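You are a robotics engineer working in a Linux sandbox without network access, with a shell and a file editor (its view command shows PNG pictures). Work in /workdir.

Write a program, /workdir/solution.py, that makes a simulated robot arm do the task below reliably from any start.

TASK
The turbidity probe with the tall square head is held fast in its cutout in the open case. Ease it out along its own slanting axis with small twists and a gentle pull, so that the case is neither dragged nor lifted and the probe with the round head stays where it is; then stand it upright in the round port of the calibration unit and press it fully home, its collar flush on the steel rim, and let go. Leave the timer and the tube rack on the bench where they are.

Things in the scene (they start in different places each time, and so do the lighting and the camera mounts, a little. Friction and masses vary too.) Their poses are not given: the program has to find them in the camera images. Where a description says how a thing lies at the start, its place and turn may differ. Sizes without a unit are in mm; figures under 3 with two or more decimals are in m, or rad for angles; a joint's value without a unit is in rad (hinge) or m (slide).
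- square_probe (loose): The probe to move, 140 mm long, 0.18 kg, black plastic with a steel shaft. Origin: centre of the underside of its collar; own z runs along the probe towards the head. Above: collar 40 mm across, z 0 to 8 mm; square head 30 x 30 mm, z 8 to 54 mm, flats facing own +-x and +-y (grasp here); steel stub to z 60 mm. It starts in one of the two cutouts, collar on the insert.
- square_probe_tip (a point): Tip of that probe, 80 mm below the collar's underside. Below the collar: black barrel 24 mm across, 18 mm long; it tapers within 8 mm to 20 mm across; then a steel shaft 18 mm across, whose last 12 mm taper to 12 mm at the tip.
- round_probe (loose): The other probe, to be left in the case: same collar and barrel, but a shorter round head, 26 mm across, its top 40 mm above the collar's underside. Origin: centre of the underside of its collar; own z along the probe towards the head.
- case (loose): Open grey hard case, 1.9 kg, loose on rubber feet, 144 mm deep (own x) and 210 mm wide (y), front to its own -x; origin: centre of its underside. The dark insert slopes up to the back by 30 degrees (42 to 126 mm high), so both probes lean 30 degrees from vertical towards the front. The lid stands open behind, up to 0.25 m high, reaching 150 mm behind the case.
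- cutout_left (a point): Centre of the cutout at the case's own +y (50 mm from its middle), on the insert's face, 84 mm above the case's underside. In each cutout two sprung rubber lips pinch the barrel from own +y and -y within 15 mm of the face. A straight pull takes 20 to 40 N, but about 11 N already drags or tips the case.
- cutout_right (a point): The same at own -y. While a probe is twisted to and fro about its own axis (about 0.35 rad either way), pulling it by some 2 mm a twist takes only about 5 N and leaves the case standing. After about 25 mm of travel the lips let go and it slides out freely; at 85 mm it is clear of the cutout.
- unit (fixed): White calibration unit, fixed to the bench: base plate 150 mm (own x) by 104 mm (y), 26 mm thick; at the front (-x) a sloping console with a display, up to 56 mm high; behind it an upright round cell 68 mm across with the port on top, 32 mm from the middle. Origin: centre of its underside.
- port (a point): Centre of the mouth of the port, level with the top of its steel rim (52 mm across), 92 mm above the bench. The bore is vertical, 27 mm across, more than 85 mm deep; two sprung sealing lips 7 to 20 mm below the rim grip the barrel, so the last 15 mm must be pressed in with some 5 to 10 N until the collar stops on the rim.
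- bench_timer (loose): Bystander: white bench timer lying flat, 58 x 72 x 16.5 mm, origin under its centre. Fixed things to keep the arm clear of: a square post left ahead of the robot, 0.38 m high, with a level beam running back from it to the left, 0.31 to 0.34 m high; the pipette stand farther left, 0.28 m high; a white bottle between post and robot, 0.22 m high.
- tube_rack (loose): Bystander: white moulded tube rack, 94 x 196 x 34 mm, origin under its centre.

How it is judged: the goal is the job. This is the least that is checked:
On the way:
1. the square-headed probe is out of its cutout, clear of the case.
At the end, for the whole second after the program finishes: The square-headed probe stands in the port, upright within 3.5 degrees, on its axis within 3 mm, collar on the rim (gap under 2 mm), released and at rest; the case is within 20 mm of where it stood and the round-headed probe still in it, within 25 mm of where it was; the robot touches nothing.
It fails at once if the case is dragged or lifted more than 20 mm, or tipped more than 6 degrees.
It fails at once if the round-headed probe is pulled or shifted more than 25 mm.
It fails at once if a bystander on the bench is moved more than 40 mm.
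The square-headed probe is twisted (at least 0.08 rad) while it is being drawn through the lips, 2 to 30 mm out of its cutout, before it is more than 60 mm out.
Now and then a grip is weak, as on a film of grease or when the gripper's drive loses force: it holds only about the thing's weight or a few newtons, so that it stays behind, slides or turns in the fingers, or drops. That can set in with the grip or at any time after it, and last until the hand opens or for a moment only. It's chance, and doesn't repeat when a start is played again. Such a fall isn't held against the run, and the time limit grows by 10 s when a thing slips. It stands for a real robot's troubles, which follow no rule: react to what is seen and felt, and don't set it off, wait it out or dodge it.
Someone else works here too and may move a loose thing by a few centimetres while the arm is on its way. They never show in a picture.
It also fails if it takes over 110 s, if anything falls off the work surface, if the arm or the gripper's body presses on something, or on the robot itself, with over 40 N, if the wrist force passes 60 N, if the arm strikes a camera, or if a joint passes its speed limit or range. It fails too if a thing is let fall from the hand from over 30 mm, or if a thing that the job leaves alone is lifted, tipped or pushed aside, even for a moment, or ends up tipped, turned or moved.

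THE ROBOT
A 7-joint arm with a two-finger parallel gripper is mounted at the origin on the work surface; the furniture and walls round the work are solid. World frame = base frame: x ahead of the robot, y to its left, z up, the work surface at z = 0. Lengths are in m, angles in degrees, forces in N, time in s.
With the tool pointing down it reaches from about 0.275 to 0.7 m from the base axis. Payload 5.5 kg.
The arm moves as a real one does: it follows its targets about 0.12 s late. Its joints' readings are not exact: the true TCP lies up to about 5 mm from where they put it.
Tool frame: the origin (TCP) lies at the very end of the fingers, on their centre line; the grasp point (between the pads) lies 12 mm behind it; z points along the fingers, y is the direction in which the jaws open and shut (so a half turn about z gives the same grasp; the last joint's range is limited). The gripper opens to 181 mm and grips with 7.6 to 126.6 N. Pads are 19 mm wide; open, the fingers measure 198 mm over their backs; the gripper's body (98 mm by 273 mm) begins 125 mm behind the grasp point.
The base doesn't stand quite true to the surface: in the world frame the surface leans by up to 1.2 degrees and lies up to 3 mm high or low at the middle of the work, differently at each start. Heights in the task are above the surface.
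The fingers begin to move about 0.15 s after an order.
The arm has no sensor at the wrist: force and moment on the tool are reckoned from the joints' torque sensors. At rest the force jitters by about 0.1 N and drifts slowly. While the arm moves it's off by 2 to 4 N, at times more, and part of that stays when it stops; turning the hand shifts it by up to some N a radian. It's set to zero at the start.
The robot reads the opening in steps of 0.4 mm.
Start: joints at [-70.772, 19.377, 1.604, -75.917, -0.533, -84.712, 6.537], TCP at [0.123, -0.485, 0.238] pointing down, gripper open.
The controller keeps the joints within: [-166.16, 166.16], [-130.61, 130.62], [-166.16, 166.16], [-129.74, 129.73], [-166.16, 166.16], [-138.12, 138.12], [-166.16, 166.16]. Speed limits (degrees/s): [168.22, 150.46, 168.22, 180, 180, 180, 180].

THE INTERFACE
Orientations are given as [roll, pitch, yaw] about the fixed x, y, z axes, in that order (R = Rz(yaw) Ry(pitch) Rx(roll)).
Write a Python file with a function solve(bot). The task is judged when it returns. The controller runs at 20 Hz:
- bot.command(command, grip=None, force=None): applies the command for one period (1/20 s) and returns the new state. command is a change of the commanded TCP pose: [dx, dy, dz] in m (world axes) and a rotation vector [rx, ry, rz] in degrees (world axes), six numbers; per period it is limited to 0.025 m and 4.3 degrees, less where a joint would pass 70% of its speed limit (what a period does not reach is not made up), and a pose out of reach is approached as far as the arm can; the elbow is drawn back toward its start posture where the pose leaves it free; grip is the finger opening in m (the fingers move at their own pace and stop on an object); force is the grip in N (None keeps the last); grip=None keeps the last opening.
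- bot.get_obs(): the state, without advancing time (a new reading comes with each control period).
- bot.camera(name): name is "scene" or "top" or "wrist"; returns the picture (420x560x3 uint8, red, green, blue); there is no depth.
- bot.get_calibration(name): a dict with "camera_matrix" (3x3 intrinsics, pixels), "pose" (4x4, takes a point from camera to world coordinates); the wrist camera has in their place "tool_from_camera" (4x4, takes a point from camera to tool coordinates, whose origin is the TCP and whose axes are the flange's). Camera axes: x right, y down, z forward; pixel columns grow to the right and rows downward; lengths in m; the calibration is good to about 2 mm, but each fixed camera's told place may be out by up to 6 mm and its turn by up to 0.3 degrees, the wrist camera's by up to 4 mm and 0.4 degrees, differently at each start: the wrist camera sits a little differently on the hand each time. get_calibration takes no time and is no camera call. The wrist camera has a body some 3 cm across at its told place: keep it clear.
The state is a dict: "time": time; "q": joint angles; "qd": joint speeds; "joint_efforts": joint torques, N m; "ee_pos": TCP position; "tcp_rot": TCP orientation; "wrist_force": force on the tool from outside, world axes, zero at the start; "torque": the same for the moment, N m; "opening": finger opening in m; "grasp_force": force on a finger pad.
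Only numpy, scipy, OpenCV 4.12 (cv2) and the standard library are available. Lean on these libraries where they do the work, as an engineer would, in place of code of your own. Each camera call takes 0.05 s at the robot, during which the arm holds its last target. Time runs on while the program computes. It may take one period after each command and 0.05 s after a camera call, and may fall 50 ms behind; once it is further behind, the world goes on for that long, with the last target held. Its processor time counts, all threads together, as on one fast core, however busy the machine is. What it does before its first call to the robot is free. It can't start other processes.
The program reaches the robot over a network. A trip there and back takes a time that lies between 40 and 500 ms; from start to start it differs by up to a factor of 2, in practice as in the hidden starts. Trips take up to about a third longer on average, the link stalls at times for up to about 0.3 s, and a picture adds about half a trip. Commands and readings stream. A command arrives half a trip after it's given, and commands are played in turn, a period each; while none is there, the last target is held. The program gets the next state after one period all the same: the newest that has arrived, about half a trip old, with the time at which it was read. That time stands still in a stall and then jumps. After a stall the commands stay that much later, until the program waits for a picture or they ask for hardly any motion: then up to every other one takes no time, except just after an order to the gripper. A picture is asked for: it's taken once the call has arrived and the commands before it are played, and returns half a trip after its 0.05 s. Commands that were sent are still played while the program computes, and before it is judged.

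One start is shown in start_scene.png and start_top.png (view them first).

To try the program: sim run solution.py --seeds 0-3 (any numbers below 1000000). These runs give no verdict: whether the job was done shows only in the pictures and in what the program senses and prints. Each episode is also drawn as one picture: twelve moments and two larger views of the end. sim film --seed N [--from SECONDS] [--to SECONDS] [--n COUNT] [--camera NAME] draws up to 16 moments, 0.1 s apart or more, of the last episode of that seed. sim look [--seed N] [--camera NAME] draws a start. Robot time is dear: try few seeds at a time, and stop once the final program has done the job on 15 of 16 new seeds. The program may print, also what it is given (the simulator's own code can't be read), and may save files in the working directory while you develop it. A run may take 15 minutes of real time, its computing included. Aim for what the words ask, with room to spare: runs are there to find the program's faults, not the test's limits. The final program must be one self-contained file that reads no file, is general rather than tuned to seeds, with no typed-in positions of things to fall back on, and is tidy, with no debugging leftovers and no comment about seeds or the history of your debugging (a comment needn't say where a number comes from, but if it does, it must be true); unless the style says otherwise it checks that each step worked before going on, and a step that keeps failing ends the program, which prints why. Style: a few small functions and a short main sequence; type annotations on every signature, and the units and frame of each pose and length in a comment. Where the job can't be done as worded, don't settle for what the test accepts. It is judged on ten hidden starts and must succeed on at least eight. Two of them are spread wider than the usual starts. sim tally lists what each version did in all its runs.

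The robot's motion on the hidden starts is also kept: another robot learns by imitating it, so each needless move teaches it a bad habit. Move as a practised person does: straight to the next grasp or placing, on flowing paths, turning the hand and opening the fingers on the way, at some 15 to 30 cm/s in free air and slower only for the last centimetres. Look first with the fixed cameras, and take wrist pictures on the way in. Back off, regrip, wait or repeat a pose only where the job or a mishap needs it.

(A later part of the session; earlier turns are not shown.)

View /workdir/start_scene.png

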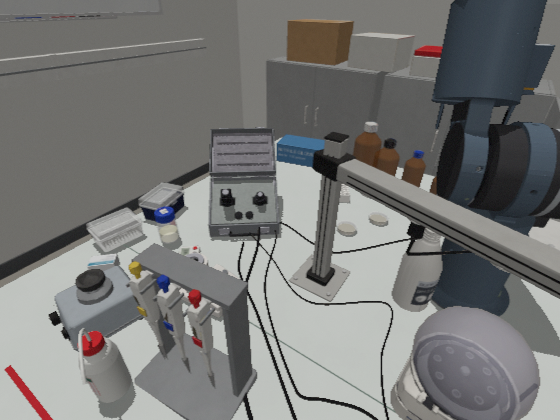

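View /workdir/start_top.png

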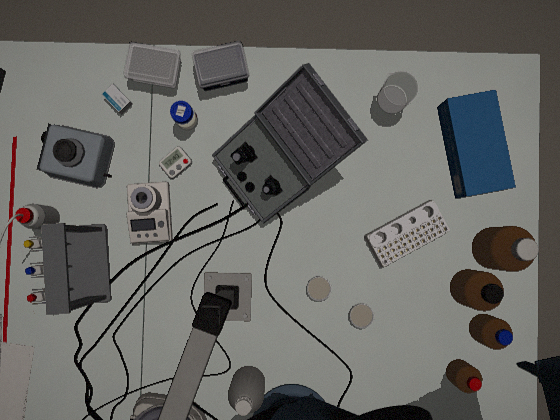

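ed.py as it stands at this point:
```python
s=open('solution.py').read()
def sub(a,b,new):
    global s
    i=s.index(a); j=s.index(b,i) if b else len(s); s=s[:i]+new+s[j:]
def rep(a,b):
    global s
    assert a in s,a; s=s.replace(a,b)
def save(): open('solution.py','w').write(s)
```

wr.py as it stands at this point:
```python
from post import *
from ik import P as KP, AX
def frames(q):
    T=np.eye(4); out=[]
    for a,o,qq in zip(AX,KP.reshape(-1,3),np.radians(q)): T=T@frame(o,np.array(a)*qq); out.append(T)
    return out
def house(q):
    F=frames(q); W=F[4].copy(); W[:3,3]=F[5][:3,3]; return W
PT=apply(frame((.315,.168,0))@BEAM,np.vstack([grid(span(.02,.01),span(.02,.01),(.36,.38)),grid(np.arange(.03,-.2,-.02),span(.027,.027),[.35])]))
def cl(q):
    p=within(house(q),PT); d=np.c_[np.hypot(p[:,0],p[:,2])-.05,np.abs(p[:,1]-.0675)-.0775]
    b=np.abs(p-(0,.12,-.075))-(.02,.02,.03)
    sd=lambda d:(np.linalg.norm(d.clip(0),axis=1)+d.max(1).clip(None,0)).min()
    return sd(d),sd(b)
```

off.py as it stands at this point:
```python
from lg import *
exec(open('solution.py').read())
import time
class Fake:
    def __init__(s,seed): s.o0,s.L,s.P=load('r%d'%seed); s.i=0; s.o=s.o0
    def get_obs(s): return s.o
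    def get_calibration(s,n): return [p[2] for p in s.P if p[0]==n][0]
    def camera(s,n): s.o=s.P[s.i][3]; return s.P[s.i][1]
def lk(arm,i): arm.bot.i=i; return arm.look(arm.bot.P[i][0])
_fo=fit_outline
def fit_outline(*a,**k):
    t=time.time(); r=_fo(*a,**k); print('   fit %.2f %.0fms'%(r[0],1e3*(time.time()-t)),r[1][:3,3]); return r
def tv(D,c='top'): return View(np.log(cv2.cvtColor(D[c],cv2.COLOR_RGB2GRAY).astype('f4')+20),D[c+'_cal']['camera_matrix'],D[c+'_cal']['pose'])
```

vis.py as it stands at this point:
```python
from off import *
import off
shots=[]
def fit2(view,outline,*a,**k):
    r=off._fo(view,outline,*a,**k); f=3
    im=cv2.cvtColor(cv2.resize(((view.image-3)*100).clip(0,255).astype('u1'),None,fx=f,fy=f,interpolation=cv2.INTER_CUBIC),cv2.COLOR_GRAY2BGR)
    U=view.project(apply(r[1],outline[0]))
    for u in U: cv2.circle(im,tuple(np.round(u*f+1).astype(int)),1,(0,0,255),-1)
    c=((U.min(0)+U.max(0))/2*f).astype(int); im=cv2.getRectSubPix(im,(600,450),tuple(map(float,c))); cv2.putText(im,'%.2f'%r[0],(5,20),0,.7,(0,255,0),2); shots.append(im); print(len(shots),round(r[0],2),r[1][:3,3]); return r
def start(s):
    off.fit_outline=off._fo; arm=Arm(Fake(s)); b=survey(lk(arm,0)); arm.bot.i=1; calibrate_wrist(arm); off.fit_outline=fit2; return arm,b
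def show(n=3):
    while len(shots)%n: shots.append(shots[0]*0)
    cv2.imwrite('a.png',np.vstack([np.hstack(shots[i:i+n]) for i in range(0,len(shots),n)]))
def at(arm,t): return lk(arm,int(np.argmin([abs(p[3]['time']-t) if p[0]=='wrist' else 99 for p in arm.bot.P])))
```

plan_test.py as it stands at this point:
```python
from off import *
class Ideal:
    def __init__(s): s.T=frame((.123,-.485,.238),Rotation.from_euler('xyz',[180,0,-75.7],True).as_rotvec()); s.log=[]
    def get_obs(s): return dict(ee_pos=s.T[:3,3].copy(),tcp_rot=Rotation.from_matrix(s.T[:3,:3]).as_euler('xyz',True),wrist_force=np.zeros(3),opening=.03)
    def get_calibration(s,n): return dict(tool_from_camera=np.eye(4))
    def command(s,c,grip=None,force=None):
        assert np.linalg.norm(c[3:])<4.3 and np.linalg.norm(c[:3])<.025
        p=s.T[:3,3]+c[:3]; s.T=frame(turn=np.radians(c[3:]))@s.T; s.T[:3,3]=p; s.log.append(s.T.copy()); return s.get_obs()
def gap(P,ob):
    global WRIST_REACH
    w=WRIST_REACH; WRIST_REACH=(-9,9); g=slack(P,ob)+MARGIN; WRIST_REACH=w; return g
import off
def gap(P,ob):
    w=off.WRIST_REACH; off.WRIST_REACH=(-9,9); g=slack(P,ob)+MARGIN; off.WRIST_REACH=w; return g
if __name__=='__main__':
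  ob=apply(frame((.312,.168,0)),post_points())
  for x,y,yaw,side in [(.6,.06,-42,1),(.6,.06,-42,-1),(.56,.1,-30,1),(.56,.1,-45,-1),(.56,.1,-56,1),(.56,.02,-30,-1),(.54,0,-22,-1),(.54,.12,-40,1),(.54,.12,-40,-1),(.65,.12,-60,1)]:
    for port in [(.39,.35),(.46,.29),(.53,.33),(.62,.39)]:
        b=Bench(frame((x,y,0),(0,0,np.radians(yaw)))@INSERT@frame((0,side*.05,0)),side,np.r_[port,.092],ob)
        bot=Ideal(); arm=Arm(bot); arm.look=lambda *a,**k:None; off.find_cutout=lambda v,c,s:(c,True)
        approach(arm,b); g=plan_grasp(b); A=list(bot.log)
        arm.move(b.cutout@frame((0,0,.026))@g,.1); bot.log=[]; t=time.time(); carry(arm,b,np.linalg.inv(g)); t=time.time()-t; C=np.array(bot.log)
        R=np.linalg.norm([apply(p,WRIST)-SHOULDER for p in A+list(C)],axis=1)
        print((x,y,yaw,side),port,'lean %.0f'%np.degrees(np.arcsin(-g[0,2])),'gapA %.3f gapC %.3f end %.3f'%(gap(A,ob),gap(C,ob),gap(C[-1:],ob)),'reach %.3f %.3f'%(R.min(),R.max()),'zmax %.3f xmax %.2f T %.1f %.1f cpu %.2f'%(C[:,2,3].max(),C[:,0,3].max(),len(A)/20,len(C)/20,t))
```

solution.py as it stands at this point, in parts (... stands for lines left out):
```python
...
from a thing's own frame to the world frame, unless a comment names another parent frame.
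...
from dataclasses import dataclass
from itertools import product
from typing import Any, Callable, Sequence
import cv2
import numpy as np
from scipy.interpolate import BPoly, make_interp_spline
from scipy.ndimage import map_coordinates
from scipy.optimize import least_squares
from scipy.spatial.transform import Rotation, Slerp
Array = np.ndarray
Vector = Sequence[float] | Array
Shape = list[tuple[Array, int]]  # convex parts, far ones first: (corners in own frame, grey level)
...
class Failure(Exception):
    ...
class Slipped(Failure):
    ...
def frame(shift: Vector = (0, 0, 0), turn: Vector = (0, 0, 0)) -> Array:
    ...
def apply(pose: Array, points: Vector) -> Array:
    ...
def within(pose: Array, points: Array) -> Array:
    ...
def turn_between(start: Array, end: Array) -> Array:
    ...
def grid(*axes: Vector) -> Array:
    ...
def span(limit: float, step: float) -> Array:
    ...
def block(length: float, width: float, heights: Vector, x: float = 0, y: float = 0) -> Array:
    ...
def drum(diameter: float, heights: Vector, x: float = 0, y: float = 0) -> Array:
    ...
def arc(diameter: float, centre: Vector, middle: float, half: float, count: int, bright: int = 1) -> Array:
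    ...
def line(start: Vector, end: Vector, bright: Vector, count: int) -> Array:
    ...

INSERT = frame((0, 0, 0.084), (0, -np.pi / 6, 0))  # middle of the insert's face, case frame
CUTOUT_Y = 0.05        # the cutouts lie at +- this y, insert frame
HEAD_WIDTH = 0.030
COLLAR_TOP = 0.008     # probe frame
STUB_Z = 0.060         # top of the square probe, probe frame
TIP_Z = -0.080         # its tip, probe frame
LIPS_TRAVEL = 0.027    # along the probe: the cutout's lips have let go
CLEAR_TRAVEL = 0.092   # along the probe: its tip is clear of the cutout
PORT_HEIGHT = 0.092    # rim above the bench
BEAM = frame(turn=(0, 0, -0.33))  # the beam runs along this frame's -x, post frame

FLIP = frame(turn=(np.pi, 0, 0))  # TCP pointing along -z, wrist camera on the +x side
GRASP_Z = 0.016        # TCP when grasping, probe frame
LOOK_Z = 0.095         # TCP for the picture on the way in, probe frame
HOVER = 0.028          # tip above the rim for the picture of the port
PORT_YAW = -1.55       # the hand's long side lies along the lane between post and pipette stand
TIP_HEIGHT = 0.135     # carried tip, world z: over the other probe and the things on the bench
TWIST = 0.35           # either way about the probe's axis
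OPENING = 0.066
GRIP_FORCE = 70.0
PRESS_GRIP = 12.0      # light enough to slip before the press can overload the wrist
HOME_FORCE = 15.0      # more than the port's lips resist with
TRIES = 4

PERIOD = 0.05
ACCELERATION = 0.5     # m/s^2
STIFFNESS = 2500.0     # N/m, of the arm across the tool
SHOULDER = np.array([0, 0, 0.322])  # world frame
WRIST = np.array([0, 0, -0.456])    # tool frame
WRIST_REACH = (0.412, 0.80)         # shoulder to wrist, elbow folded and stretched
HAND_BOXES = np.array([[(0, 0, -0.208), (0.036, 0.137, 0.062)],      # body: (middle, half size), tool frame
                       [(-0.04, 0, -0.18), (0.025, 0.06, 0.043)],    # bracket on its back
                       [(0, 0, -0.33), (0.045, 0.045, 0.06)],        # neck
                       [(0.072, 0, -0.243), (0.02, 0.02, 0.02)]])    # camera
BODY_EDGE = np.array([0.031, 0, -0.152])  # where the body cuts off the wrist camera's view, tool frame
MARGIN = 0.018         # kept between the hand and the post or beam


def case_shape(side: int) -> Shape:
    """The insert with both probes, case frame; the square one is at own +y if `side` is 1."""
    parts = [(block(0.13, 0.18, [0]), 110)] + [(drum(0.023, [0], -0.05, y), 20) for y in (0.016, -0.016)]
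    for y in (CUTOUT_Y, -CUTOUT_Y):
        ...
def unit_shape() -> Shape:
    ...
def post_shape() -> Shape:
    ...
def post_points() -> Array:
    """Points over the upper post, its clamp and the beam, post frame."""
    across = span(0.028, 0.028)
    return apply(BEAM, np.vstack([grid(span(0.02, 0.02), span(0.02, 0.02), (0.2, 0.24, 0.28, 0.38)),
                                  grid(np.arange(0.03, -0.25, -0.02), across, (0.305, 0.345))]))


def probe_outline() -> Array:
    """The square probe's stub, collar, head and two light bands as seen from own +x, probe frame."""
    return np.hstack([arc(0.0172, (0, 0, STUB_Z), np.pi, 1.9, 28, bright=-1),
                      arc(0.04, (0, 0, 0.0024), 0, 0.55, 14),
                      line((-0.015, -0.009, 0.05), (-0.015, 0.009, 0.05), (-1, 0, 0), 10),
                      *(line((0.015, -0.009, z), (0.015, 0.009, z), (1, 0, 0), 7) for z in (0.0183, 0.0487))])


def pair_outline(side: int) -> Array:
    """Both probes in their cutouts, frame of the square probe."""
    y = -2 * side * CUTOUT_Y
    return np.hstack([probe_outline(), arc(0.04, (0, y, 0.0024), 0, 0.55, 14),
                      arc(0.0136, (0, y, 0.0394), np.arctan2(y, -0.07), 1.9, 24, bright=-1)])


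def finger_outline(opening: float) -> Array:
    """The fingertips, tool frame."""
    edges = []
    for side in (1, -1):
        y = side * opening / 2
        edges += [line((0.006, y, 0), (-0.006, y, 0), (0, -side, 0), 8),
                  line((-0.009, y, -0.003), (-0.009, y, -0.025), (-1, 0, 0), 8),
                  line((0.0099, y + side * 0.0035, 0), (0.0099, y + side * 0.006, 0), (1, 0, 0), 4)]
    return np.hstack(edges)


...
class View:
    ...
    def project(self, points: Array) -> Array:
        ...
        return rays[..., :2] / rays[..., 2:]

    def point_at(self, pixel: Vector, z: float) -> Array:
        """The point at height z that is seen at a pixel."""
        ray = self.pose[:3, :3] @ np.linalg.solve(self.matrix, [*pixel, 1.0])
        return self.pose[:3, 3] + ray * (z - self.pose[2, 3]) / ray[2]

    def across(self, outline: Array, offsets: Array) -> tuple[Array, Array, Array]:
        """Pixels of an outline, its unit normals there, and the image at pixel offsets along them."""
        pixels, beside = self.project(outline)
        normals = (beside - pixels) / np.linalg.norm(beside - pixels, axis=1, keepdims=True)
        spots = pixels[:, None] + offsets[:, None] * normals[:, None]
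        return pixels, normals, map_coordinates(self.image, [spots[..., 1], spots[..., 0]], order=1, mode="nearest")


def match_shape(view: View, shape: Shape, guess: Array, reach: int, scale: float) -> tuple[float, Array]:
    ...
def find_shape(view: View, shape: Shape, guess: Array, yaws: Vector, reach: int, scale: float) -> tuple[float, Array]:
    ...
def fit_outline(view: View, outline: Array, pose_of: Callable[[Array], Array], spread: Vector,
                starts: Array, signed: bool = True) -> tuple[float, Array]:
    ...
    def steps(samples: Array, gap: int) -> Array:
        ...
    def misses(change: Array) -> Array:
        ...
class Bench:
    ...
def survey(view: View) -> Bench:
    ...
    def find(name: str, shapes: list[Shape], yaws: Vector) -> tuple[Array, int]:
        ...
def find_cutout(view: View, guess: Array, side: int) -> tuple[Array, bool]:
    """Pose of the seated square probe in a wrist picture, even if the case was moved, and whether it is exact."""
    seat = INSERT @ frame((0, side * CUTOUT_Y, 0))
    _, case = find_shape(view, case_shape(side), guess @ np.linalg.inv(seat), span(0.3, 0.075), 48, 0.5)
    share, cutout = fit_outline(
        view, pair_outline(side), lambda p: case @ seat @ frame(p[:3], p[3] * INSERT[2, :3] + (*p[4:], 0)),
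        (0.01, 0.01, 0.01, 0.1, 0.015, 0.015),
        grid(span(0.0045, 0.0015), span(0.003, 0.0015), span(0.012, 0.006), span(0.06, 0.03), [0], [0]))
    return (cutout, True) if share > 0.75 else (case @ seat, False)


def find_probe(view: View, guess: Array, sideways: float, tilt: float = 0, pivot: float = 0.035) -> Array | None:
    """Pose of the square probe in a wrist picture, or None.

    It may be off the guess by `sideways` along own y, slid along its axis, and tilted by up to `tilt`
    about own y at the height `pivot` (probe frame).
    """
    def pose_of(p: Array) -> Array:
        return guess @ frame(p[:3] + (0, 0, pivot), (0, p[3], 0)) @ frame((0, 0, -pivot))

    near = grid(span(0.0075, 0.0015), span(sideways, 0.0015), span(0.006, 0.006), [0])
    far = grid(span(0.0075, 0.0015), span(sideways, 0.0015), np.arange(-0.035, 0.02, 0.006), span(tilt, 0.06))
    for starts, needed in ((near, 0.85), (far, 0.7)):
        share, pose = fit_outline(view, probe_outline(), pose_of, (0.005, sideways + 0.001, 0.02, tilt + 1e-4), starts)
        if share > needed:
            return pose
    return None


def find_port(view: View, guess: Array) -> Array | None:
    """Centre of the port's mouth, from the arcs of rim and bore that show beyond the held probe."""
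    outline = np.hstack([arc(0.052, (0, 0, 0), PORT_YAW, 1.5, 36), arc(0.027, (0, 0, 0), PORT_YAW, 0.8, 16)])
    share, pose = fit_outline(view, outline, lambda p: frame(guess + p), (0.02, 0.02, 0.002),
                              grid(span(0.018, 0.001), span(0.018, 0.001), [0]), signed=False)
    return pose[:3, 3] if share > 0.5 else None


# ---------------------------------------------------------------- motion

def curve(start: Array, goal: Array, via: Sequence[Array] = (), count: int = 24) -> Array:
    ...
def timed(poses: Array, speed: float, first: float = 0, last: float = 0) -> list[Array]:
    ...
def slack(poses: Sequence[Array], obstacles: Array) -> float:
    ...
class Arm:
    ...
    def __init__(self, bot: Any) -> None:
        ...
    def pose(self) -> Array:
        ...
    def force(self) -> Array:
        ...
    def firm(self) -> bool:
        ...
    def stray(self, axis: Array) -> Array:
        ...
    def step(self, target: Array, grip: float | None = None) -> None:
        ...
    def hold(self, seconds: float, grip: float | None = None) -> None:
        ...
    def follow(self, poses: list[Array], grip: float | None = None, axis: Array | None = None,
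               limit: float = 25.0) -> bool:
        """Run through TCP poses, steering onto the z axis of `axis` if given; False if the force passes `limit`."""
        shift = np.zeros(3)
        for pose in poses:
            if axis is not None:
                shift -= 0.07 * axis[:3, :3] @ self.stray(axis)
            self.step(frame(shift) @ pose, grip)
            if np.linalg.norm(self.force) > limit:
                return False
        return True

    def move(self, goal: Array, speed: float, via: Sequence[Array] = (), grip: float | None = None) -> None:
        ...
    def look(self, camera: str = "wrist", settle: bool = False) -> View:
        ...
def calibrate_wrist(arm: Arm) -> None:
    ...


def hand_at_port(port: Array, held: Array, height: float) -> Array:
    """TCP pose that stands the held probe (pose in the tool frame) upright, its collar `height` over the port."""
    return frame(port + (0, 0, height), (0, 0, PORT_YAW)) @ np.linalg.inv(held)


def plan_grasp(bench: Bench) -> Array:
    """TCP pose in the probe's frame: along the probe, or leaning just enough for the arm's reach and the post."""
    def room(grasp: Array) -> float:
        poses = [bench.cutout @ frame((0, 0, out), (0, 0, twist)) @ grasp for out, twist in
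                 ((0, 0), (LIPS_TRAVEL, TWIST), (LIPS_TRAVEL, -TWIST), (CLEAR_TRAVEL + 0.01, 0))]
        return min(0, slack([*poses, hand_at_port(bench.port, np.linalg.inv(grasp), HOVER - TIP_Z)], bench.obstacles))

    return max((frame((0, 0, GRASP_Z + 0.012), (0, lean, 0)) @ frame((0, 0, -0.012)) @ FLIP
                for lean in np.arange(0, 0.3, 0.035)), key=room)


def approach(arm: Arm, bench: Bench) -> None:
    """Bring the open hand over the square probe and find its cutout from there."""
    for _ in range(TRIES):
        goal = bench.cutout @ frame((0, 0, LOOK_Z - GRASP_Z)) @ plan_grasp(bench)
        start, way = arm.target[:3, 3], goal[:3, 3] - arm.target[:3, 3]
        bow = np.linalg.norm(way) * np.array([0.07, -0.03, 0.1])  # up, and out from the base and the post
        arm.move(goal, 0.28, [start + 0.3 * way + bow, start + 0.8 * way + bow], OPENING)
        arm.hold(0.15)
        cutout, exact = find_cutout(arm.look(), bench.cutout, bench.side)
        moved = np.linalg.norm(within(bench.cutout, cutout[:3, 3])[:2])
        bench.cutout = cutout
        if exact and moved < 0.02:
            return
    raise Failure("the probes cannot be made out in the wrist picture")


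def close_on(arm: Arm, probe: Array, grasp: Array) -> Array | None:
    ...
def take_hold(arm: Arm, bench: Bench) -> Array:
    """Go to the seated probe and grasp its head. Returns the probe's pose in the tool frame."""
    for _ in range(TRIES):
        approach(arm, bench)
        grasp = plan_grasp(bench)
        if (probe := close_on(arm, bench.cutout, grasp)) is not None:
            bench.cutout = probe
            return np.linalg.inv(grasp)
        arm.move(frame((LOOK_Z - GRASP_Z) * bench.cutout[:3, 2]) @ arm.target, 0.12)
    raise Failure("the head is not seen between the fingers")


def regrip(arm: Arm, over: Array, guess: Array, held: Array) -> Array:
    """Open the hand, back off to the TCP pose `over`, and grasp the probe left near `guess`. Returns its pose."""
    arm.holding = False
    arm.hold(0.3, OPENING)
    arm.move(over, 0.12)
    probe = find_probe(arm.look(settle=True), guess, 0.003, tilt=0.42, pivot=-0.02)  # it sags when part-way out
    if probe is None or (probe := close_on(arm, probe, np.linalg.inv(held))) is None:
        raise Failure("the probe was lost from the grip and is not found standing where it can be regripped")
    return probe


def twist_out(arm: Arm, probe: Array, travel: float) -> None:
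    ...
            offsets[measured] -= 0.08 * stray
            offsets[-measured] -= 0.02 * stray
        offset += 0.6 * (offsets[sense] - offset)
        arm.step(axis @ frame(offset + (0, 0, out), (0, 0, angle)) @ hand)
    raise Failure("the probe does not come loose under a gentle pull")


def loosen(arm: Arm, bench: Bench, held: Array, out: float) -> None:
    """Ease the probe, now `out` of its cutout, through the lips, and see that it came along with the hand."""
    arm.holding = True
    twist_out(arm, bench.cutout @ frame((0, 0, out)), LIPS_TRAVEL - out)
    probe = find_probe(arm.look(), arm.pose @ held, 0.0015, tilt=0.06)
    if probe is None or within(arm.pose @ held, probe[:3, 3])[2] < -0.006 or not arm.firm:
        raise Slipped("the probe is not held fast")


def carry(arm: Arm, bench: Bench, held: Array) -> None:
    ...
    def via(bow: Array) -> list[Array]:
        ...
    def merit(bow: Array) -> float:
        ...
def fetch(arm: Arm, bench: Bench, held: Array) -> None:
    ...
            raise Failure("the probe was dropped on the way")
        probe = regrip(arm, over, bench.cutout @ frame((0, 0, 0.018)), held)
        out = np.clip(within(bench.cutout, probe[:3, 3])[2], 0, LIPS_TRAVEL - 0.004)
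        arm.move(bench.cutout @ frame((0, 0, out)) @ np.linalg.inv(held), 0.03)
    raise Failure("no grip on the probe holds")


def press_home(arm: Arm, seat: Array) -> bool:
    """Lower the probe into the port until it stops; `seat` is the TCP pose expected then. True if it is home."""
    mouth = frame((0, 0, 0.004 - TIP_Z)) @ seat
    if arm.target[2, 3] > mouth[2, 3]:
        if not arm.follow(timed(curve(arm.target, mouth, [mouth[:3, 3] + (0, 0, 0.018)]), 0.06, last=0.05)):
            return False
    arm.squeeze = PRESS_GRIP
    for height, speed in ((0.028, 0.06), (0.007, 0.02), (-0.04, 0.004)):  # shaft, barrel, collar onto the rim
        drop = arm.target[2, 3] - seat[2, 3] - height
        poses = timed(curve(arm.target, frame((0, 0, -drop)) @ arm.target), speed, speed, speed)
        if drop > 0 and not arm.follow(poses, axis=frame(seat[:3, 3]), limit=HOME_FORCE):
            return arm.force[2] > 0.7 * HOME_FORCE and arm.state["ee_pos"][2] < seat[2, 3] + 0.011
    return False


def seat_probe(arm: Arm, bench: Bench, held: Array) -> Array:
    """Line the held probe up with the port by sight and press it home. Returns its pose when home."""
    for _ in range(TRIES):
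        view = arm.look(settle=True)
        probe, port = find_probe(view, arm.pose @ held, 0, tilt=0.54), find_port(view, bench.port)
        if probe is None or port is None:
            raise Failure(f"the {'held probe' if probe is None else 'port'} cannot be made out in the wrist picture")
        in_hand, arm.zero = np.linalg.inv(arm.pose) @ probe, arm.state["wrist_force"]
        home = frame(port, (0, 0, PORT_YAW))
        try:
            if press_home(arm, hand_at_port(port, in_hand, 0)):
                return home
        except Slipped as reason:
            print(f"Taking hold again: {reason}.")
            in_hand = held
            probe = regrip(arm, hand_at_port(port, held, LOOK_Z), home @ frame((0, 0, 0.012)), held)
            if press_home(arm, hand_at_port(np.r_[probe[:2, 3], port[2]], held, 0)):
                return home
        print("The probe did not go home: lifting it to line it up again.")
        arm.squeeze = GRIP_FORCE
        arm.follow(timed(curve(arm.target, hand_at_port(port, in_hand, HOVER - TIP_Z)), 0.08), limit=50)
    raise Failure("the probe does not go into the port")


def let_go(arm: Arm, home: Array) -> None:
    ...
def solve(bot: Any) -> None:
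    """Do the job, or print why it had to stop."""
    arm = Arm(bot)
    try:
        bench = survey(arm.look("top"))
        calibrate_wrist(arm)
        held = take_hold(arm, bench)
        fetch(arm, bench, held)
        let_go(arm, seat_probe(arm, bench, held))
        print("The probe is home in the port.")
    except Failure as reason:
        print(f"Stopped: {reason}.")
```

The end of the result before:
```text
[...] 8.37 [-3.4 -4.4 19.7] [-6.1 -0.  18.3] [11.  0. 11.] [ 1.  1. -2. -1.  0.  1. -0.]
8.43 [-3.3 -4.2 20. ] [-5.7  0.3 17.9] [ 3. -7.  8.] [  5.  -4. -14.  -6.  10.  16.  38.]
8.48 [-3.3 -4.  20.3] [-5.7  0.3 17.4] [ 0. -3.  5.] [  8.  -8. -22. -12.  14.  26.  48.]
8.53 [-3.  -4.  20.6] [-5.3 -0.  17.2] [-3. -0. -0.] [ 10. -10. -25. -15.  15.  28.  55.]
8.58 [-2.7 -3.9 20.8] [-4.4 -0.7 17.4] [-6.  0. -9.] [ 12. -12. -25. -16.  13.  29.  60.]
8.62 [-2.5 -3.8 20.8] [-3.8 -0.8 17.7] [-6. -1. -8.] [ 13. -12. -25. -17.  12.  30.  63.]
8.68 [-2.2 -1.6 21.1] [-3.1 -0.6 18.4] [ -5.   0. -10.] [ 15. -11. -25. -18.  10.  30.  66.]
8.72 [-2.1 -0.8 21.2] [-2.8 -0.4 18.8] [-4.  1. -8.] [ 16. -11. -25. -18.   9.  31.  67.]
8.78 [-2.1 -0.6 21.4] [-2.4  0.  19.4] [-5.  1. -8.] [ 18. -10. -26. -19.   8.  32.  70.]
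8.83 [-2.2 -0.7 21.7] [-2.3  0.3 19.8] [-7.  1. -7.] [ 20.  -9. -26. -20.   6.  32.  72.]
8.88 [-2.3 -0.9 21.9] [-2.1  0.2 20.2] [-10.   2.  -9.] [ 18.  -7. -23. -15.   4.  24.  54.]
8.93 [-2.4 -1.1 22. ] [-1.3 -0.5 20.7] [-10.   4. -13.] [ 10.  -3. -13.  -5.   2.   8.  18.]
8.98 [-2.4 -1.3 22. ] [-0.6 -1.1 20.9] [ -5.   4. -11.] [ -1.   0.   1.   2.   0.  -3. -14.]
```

```bash
cd /workdir; python3 - <<'E'
from ed import *
sub("def probe_outline","def finger_outline",'''def probe_outline(aslant: bool) -> Array:
    """The square probe's stub, collar and head as seen from own +x, probe frame.

    Seen well aslant, the stub overlaps the head's far edge and the barrel shows beyond the collar.
    """
    bands = [line((0.015, -0.009, z), (0.015, 0.009, z), (1, 0, 0), 7) for z in (0.0183, 0.0487)]
    if aslant:
        return np.hstack([*bands, *(arc(0.0172, (0, 0, STUB_Z), middle, 0.5, 12, bright=-1) for middle in (1.9, -1.9)),
                          *(arc(0.04, (0, 0, 0.0024), middle, 0.13, 4) for middle in (0.55, -0.55))])
    return np.hstack([*bands, arc(0.0172, (0, 0, STUB_Z), np.pi, 1.9, 28, bright=-1),
                      arc(0.04, (0, 0, 0.0024), 0, 0.55, 14),
                      line((-0.015, -0.009, 0.05), (-0.015, 0.009, 0.05), (-1, 0, 0), 10)])


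def pair_outline(side: int, aslant: bool) -> Array:
    """Both probes in their cutouts, frame of the square probe."""
    y = -2 * side * CUTOUT_Y
    return np.hstack([probe_outline(aslant), arc(0.04, (0, y, 0.0024), 0, 0.55, 14),
                      arc(0.0136, (0, y, 0.0394), np.arctan2(y, -0.07), 1.9, 24, bright=-1)])


''')
rep('''    def across(self''','''    def aslant(self, probe: Array) -> bool:
        """Whether the camera looks at a probe's stub from well off its axis."""
        x, _, z = within(probe, self.pose[:3, 3])
        return np.arctan2(x, z - STUB_Z) > 0.47

    def across(self''')
rep("view, pair_outline(side), lambda p: case @ seat @ frame(p[:3], p[3] * INSERT[2, :3] + (*p[4:], 0)),\n","view, pair_outline(side, view.aslant(guess)),\n        lambda p: case @ seat @ frame(p[:3], p[3] * INSERT[2, :3] + (*p[4:], 0)),\n")
sub("def find_probe","def find_port",'''def find_probe(view: View, guess: Array, sideways: float, tilt: float = 0, pivot: float = 0.035) -> Array | None:
    """Pose of the square probe in a wrist picture, or None.

    It may be off the guess by `sideways` along own y, slid along and turned a little about its axis,
    and tilted by up to `tilt` about own y at the height `pivot` (probe frame).
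    """
    def pose_of(p: Array) -> Array:
        return guess @ frame(p[:3] + (0, 0, pivot), (0, p[3], 0)) @ frame((0, 0, -pivot), (0, 0, p[4]))

    def search(slides: Vector, tilts: Vector, aslant: bool) -> tuple[float, Array]:
        starts = grid(span(0.0075, 0.0015), span(sideways, 0.0015), slides, tilts, [0])
        return fit_outline(view, probe_outline(aslant), pose_of, (0.005, sideways + 0.001, 0.02, tilt + 1e-4, 0.03), starts)

    share, pose = search(span(0.006, 0.006), [0], view.aslant(guess))
    if share < 0.85:
        tilts = span(tilt, 0.06)
        steep = np.array([view.aslant(pose_of(np.array([0, 0, 0, angle, 0]))) for angle in tilts])
        share, pose = max((search(np.arange(-0.036, 0.025, 0.006), tilts[steep == aslant], aslant) for aslant in set(steep)),
                          key=lambda fit: fit[0])
    return pose if share > 0.68 else None


''')
rep("WRIST_REACH = (0.412","UPPER_ARM, FOREARM = 0.431, 0.353\nFOREARM_OFFSET = 0.064              # of the forearm from the wrist's centre, along joint 6\nMOTOR_LENGTH, MOTOR_RADIUS = 0.145, 0.05  # joint 6's motor, which sticks out to that side\nWRIST_REACH = (0.412")
rep("between the hand and the post or beam","between the arm and the post or beam")
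sub("def slack","class Arm",'''def unit_length(vectors: Array) -> Array:
    """Vectors (..., 3) scaled to length 1."""
    return vectors / np.linalg.norm(vectors, axis=-1, keepdims=True)


def motor_axes(wrists: Array, pointing: Array) -> Array:
    """Direction of joint 6 for wrist centres and tool z axes (n, 3), world frame, with the elbow up."""
    axes = np.zeros_like(wrists)
    for _ in range(3):
        way = wrists + FOREARM_OFFSET * axes - SHOULDER
        length = np.linalg.norm(way, axis=1, keepdims=True)
        cosine = np.clip((length ** 2 + FOREARM ** 2 - UPPER_ARM ** 2) / (2 * length * FOREARM), -1, 1)
        up = unit_length(np.cross(way, np.cross((0, 0, 1), way)))
        axes = unit_length(np.cross(cosine * way / length - np.sqrt(1 - cosine ** 2) * up, pointing))
    return axes


def slack(poses: Sequence[Array], obstacles: Array) -> float:
    """Least room that TCP poses leave: hand and wrist motor beyond the margin to the obstacles, and arm's reach."""
    def gap(outside: Array) -> float:
        return (np.linalg.norm(outside.clip(0), axis=-1) + outside.max(axis=-1).clip(None, 0)).min()

    local = np.array([within(pose, obstacles) for pose in poses])
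    hand = gap(np.abs(local[..., None, :] - HAND_BOXES[:, 0]) - HAND_BOXES[:, 1])
    wrists = np.array([apply(pose, WRIST) for pose in poses])
    axes = motor_axes(wrists, np.array(poses)[:, :3, 2])[:, None]
    apart = obstacles - wrists[:, None] - axes * MOTOR_LENGTH / 2
    motor = gap(np.stack([np.abs((apart * axes).sum(axis=-1)) - MOTOR_LENGTH / 2,
                          np.linalg.norm(np.cross(apart, axes), axis=-1) - MOTOR_RADIUS], axis=-1))
    reach = np.linalg.norm(wrists - SHOULDER, axis=1)
    return min(hand - MARGIN, motor - MARGIN, reach.min() - WRIST_REACH[0], WRIST_REACH[1] - reach.max())


''')
rep("grid(span(0.02, 0.02), span(0.02, 0.02), (0.2, 0.24, 0.28, 0.38))","grid(span(0.02, 0.02), span(0.02, 0.02), (0.2, 0.24, 0.28, 0.382))")
sub("    def stray","    def step",'''    def stray(self, axis: Array, point: Array) -> Array:
        """How far a tool-frame point is off a pose's z axis, counting what contact holds back; that pose's axes."""
        return within(axis, apply(self.pose, point) - self.force / STIFFNESS) * (1, 1, 0)

''')
rep("self.stray(axis)","self.stray(axis, np.zeros(3))")
sub("def plan_grasp","def approach",'''def plan_grasp(bench: Bench, probe: Array) -> Array:
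    """TCP pose in the probe's frame: along the probe, or leaning just enough for the arm's reach and the post."""
    stages = [probe] + [bench.cutout @ frame((0, 0, out), (0, 0, twist)) for out, twist in
                        ((LIPS_TRAVEL, TWIST), (LIPS_TRAVEL, -TWIST), (CLEAR_TRAVEL + 0.01, 0))]

    def room(grasp: Array) -> float:
        over_port = hand_at_port(bench.port, np.linalg.inv(grasp), HOVER - TIP_Z)
        return min(0, slack([*(stages @ grasp), over_port], bench.obstacles))

    return max((frame((0, 0, GRASP_Z + 0.012), (0, lean, 0)) @ frame((0, 0, -0.012)) @ FLIP
                for lean in np.arange(0, 0.4, 0.035)), key=room)


''')
rep("@ plan_grasp(bench)","@ plan_grasp(bench, bench.cutout)")
rep("grasp = plan_grasp(bench)","grasp = plan_grasp(bench, bench.cutout)")
sub("def regrip","def loosen",'''def find_left_behind(arm: Arm, over: Array, guess: Array) -> Array:
    """Open the hand, back off to the TCP pose `over` and find the probe, which may sag, near the pose `guess`."""
    arm.holding = False
    arm.hold(0.3, OPENING)
    arm.move(over, 0.12)
    probe = find_probe(arm.look(settle=True), guess, 0.003, tilt=0.42, pivot=-0.02)
    if probe is None:
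        raise Failure("the probe was lost from the grip and is not found standing where it can be regripped")
    return probe


def twist_out(arm: Arm, cutout: Array, held: Array, out: float) -> None:
    """Twist the held probe, now `out` of its cutout, to and fro while drawing it gently through the lips."""
    lips = cutout @ frame((0, within(cutout, arm.state["ee_pos"])[1], LIPS_Z))
    hand = np.linalg.inv(lips @ frame((0, 0, out))) @ arm.target
    # The lips allow a slightly leaning hand to turn about its own axis, which keeps the arm far steadier.
    leaning = abs(hand[0, 2]) > 0.12
    about = np.array([0, 0, 1.0]) if leaning else -hand[:3, 2]
    # Joint friction throws the TCP aside whenever the twist reverses. So each sense of turning has
    # its own offset (cutout axes), trimmed by what is measured while turning that way.
    first = sense = 1 if leaning else -1
    offsets = {first: np.zeros(3), -first: np.array([0, -0.0045, 0.0018 if leaning else 0.0004])}
    offset, angle, rate, weak = np.zeros(3), 0.0, 0.0, 0
    for _ in range(round(25 / PERIOD)):
        weak = 0 if arm.firm else weak + 1
        if abs(angle) < 0.036:
            if weak * PERIOD > 0.5:
                raise Slipped("the grip has lost its force")
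            if out >= LIPS_TRAVEL and sense == first:
                return
        if sense * angle > TWIST - 0.035:
            sense = -sense
        rate += np.clip(0.07 * sense - rate, -0.05, 0.05)  # rad per period
        angle += rate
        if out < LIPS_TRAVEL and abs(angle) < TWIST - 0.08:  # the lips hold fast while the twist reverses
            pull = -arm.force @ cutout[:3, 2]
            out += 0.00028 * np.clip((10 - pull) / 3, 0, 1)
        spin = arm.state["qd"][6]  # degrees/s; the last joint turns against the probe's z
        if abs(spin) > 45:
            measured, stray = -int(np.sign(spin)), arm.stray(lips, apply(held, (0, 0, LIPS_Z - out)))
            offsets[measured] -= 0.08 * stray
            offsets[-measured] -= 0.02 * stray
        offset += 0.6 * (offsets[sense] - offset)
        arm.step(lips @ frame(offset, angle * about) @ frame((0, 0, out)) @ hand)
    raise Failure("the probe does not come loose under a gentle pull")


''')
rep("twist_out(arm, bench.cutout @ frame((0, 0, out)), LIPS_TRAVEL - out)","twist_out(arm, bench.cutout, held, out)")
rep("LIPS_TRAVEL = 0.027","LIPS_Z = -0.008        # middle of the cutout's lips, frame of the seated probe\nLIPS_TRAVEL = 0.027")
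sub("def fetch","def press_home",'''def fetch(arm: Arm, bench: Bench, held: Array) -> Array:
    """Get the grasped probe out and over the port, regripping if it stays behind. Returns its pose, tool frame."""
    out = 0.0
    for _ in range(TRIES):
        try:
            loosen(arm, bench, held, out)
            carry(arm, bench, held)
            return held
        except Slipped as reason:
            print(f"Taking hold again: {reason}.")
        over = bench.cutout @ frame((0, 0, LOOK_Z - GRASP_Z)) @ plan_grasp(bench, bench.cutout)
        if slack(curve(arm.target, over), bench.obstacles) < -MARGIN / 2:
            raise Failure("the probe was dropped on the way")
        probe = find_left_behind(arm, over, bench.cutout @ frame((0, 0, 0.018)))
        grasp = plan_grasp(bench, probe)
        if (probe := close_on(arm, probe, grasp)) is None:
            raise Failure("the head is not seen between the fingers")
        held, out = np.linalg.inv(grasp), np.clip(within(bench.cutout, probe[:3, 3])[2], 0, LIPS_TRAVEL - 0.004)
        arm.move(bench.cutout @ frame((0, 0, out)) @ grasp, 0.03)  # stand it straight in its cutout
    raise Failure("no grip on the probe holds")


''')
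rep('''            probe = regrip(arm, hand_at_port(port, held, LOOK_Z), home @ frame((0, 0, 0.012)), held)
''','''            probe = find_left_behind(arm, hand_at_port(port, held, LOOK_Z), home @ frame((0, 0, 0.012)))
            if (probe := close_on(arm, probe, np.linalg.inv(held))) is None:
                raise Failure("the head is not seen between the fingers") from reason
''')
rep("        fetch(arm, bench, held)","        held = fetch(arm, bench, held)")
save()
E
python3 - <<'E'
from wr import *
import off
for s in (3,6,9,1,12,2):
    L=load('r%d'%s)[1]; E=[]
    for l in L[60::6]:
        o=l[2]; T=ps(o); a=motor_axes(apply(T,WRIST)[None],T[None,:3,2])[0]; h=house(o['q'])
        if cl(o['q'])[0]<.09: E.append(((a-h[:3,1])*145))
    if E: print(s,np.mean(E,0).round(1),np.abs(E).max(0).round(1))
E
sed -i 's/g=plan_grasp(b)/g=plan_grasp(b,b.cutout)/; s/in \[(.6,.06,-42,1),/in [(.628,.039,-34,-1),(.6,.038,-46,-1),(.629,.031,-50,-1),(.576,.1,-50,-1),(.6,.06,-42,1),/' plan_test.py;  python3 plan_test.py | awk 'NR%4==1||NR%4==3'
python3 - <<'E'
from vis import *
for s,ts in ((12,(6.2,16.5,19.5)),(10,(15.3,17.2)),(7,(6.3,16.6,19.7,24.5))):
    arm,b=start(s); off.fit_outline=off._fo; b.cutout,ok=find_cutout(lk(arm,2),b.cutout,b.side); off.fit_outline=fit2; H=np.linalg.inv(ps(arm.bot.P[4][3]))@b.cutout; H[:3,3]=(np.linalg.inv(frame((0,0,.028),(0,np.arcsin(-H[0,2])*-1*-1,0))@frame((0,0,-.012))@FLIP))[:3,3];print('lean',H[0,2],ok)
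    for t in ts:
        v=at(arm,t); n=len(shots); t0=time.time()
        if t in (15.3,): p=find_probe(v,b.cutout@frame((0,0,.018)),.003,.42,-.02)
        elif t==24.5: p=find_probe(v,frame(b.port,(0,0,PORT_YAW)),.0045)
        else: p=find_probe(v,arm.pose@H,.003,.06)
        del shots[n:-1]; print('   ',s,t,p is not None and ((np.linalg.inv(arm.pose@H)@p)[:3,3]*1e3,np.degrees(turn_between(arm.pose@H,p))),round(time.time()-t0,2))
show()
E
```

View /workdir/a.png

```text
3 [ -6.6 -10.9   0.7] [13.1 20.6  1. ]
6 [-5.5 -7.7  0.8] [14.5 19.3  1.9]
9 [ 3.6  5.5 -0.1] [3.9 6.4 0.3]
1 [-0.9 -1.4 -0. ] [ 6.8 13.1  0.9]
12 [-3.6 -3.2 -0.3] [3.6 3.2 0.3]
2 [ 4.3  6.3 -1.3] [5.1 7.4 1.5]
(0.628, 0.039, -34, -1) (0.39, 0.35) lean 6 gapA 0.099 gapC 0.017 end 0.077 reach 0.492 0.633 zmax 0.276 xmax 0.58 T 3.2 3.0 cpu 0.07
(0.628, 0.039, -34, -1) (0.53, 0.33) lean 6 gapA 0.099 gapC 0.042 end 0.103 reach 0.492 0.699 zmax 0.246 xmax 0.58 T 3.2 2.6 cpu 0.06
(0.6, 0.038, -46, -1) (0.39, 0.35) lean 4 gapA 0.053 gapC 0.019 end 0.082 reach 0.485 0.656 zmax 0.246 xmax 0.55 T 3.2 2.8 cpu 0.06
(0.6, 0.038, -46, -1) (0.53, 0.33) lean 4 gapA 0.053 gapC 0.025 end 0.108 reach 0.485 0.705 zmax 0.246 xmax 0.55 T 3.2 2.5 cpu 0.06
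(0.629, 0.031, -50, -1) (0.39, 0.35) lean -0 gapA 0.066 gapC 0.018 end 0.091 reach 0.494 0.661 zmax 0.247 xmax 0.58 T 3.2 2.9 cpu 0.06
(0.629, 0.031, -50, -1) (0.53, 0.33) lean -0 gapA 0.066 gapC 0.035 end 0.117 reach 0.494 0.719 zmax 0.247 xmax 0.58 T 3.2 2.6 cpu 0.06
(0.576, 0.1, -50, -1) (0.39, 0.35) lean 16 gapA 0.046 gapC 0.019 end 0.048 reach 0.523 0.656 zmax 0.276 xmax 0.52 T 3.4 2.6 cpu 0.06
(0.576, 0.1, -50, -1) (0.53, 0.33) lean 16 gapA 0.046 gapC 0.021 end 0.082 reach 0.523 0.673 zmax 0.246 xmax 0.53 T 3.4 2.4 cpu 0.06
(0.6, 0.06, -42, 1) (0.39, 0.35) lean -0 gapA 0.057 gapC 0.029 end 0.091 reach 0.511 0.667 zmax 0.247 xmax 0.62 T 3.6 2.6 cpu 0.06
(0.6, 0.06, -42, 1) (0.53, 0.33) lean -0 gapA 0.057 gapC 0.050 end 0.117 reach 0.511 0.722 zmax 0.246 xmax 0.62 T 3.6 2.4 cpu 0.06
(0.6, 0.06, -42, -1) (0.39, 0.35) lean 4 gapA 0.047 gapC 0.019 end 0.082 reach 0.481 0.656 zmax 0.246 xmax 0.55 T 3.2 2.8 cpu 0.06
(0.6, 0.06, -42, -1) (0.53, 0.33) lean 4 gapA 0.047 gapC 0.023 end 0.108 reach 0.481 0.705 zmax 0.246 xmax 0.55 T 3.2 2.5 cpu 0.06
(0.56, 0.1, -30, 1) (0.39, 0.35) lean 6 gapA 0.032 gapC 0.019 end 0.077 reach 0.495 0.654 zmax 0.246 xmax 0.57 T 3.6 2.5 cpu 0.05
(0.56, 0.1, -30, 1) (0.53, 0.33) lean 6 gapA 0.032 gapC 0.021 end 0.103 reach 0.495 0.699 zmax 0.233 xmax 0.57 T 3.6 2.5 cpu 0.06
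(0.56, 0.1, -45, -1) (0.39, 0.35) lean 14 gapA 0.027 gapC 0.023 end 0.054 reach 0.504 0.656 zmax 0.246 xmax 0.51 T 3.3 2.6 cpu 0.06
(0.56, 0.1, -45, -1) (0.53, 0.33) lean 14 gapA 0.027 gapC 0.022 end 0.086 reach 0.504 0.683 zmax 0.246 xmax 0.53 T 3.3 2.4 cpu 0.06
(0.56, 0.1, -56, 1) (0.39, 0.35) lean -0 gapA 0.026 gapC 0.036 end 0.091 reach 0.517 0.673 zmax 0.247 xmax 0.59 T 3.6 2.5 cpu 0.06
(0.56, 0.1, -56, 1) (0.53, 0.33) lean -0 gapA 0.026 gapC 0.040 end 0.117 reach 0.517 0.727 zmax 0.247 xmax 0.59 T 3.6 2.2 cpu 0.06
(0.56, 0.02, -30, -1) (0.39, 0.35) lean 8 gapA 0.061 gapC 0.016 end 0.072 reach 0.435 0.624 zmax 0.276 xmax 0.52 T 3.0 3.0 cpu 0.06
(0.56, 0.02, -30, -1) (0.53, 0.33) lean 8 gapA 0.061 gapC 0.018 end 0.099 reach 0.435 0.690 zmax 0.246 xmax 0.53 T 3.0 2.8 cpu 0.06
(0.54, 0, -22, -1) (0.39, 0.35) lean 12 gapA 0.072 gapC 0.013 end 0.060 reach 0.436 0.623 zmax 0.276 xmax 0.50 T 2.9 3.0 cpu 0.06
(0.54, 0, -22, -1) (0.53, 0.33) lean 12 gapA 0.072 gapC 0.021 end 0.091 reach 0.436 0.677 zmax 0.246 xmax 0.53 T 2.9 2.9 cpu 0.06
(0.54, 0.12, -40, 1) (0.39, 0.35) lean 18 gapA 0.052 gapC 0.025 end 0.043 reach 0.536 0.659 zmax 0.246 xmax 0.55 T 3.6 2.5 cpu 0.06
(0.54, 0.12, -40, 1) (0.53, 0.33) lean 18 gapA 0.052 gapC 0.030 end 0.078 reach 0.536 0.674 zmax 0.233 xmax 0.55 T 3.6 2.4 cpu 0.05
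(0.54, 0.12, -40, -1) (0.39, 0.35) lean 20 gapA 0.024 gapC 0.020 end 0.039 reach 0.512 0.652 zmax 0.276 xmax 0.49 T 3.3 2.6 cpu 0.06
(0.54, 0.12, -40, -1) (0.53, 0.33) lean 20 gapA 0.024 gapC 0.019 end 0.073 reach 0.512 0.669 zmax 0.246 xmax 0.53 T 3.3 2.4 cpu 0.06
(0.65, 0.12, -60, 1) (0.39, 0.35) lean -0 gapA 0.106 gapC 0.078 end 0.091 reach 0.556 0.731 zmax 0.247 xmax 0.68 T 3.9 2.7 cpu 0.06
(0.65, 0.12, -60, 1) (0.53, 0.33) lean -0 gapA 0.106 gapC 0.116 end 0.117 reach 0.556 0.759 zmax 0.247 xmax 0.68 T 3.9 2.2 cpu 0.05
lean -0.24309603363481402 True
1 1.0 [0.5391 0.0685 0.0861]
    12 6.2 (array([-1.7416,  0.2466,  1.1205]), array([0.5561, 0.8001, 0.4396])) 0.02
2 1.0 [0.5298 0.0778 0.1108]
    12 16.5 (array([-0.4067,  0.1707,  0.4708]), array([0.8105, 0.6814, 0.0034])) 0.02
3 1.0 [0.5155 0.2997 0.2014]
    12 19.5 (array([-0.2551,  0.1756,  0.439 ]), array([0.9167, 0.0144, 0.4491])) 0.02
lean 0.000647123637614842 True
4 0.47 [0.5877 0.008  0.0895]
5 0.36 [0.5767 0.013  0.1171]
6 0.89 [0.5789 0.0141 0.0979]
    10 15.3 (array([ -8.1291,  -0.9629, -56.785 ]), array([-17.9965, -10.8213,   3.6015])) 0.38
5 0.98 [0.5775 0.0131 0.0947]
    10 17.2 (array([-3.4206, -2.0063, -5.2511]), array([-3.6954,  1.7411,  3.1883])) 0.02
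lean -0.17374664093402448 True
6 1.0 [0.5664 0.0614 0.0851]
    7 6.3 (array([-1.9588, -0.4749,  1.4379]), array([0.6015, 0.6788, 0.2117])) 0.02
7 0.98 [0.557  0.0706 0.1095]
    7 16.6 (array([-0.4606,  0.1309, -0.0149]), array([0.5098, 0.5327, 0.1251])) 0.02
8 1.0 [0.5328 0.2899 0.2031]
    7 19.7 (array([0.222 , 0.2077, 2.0682]), array([1.2911, 0.0191, 0.796 ])) 0.02
9 0.97 [0.5333 0.2948 0.0916]
    7 24.5 (array([ -3.6037,   0.5098, -80.4729]), array([1.6042, 0.0462, 0.5994])) 0.02
```

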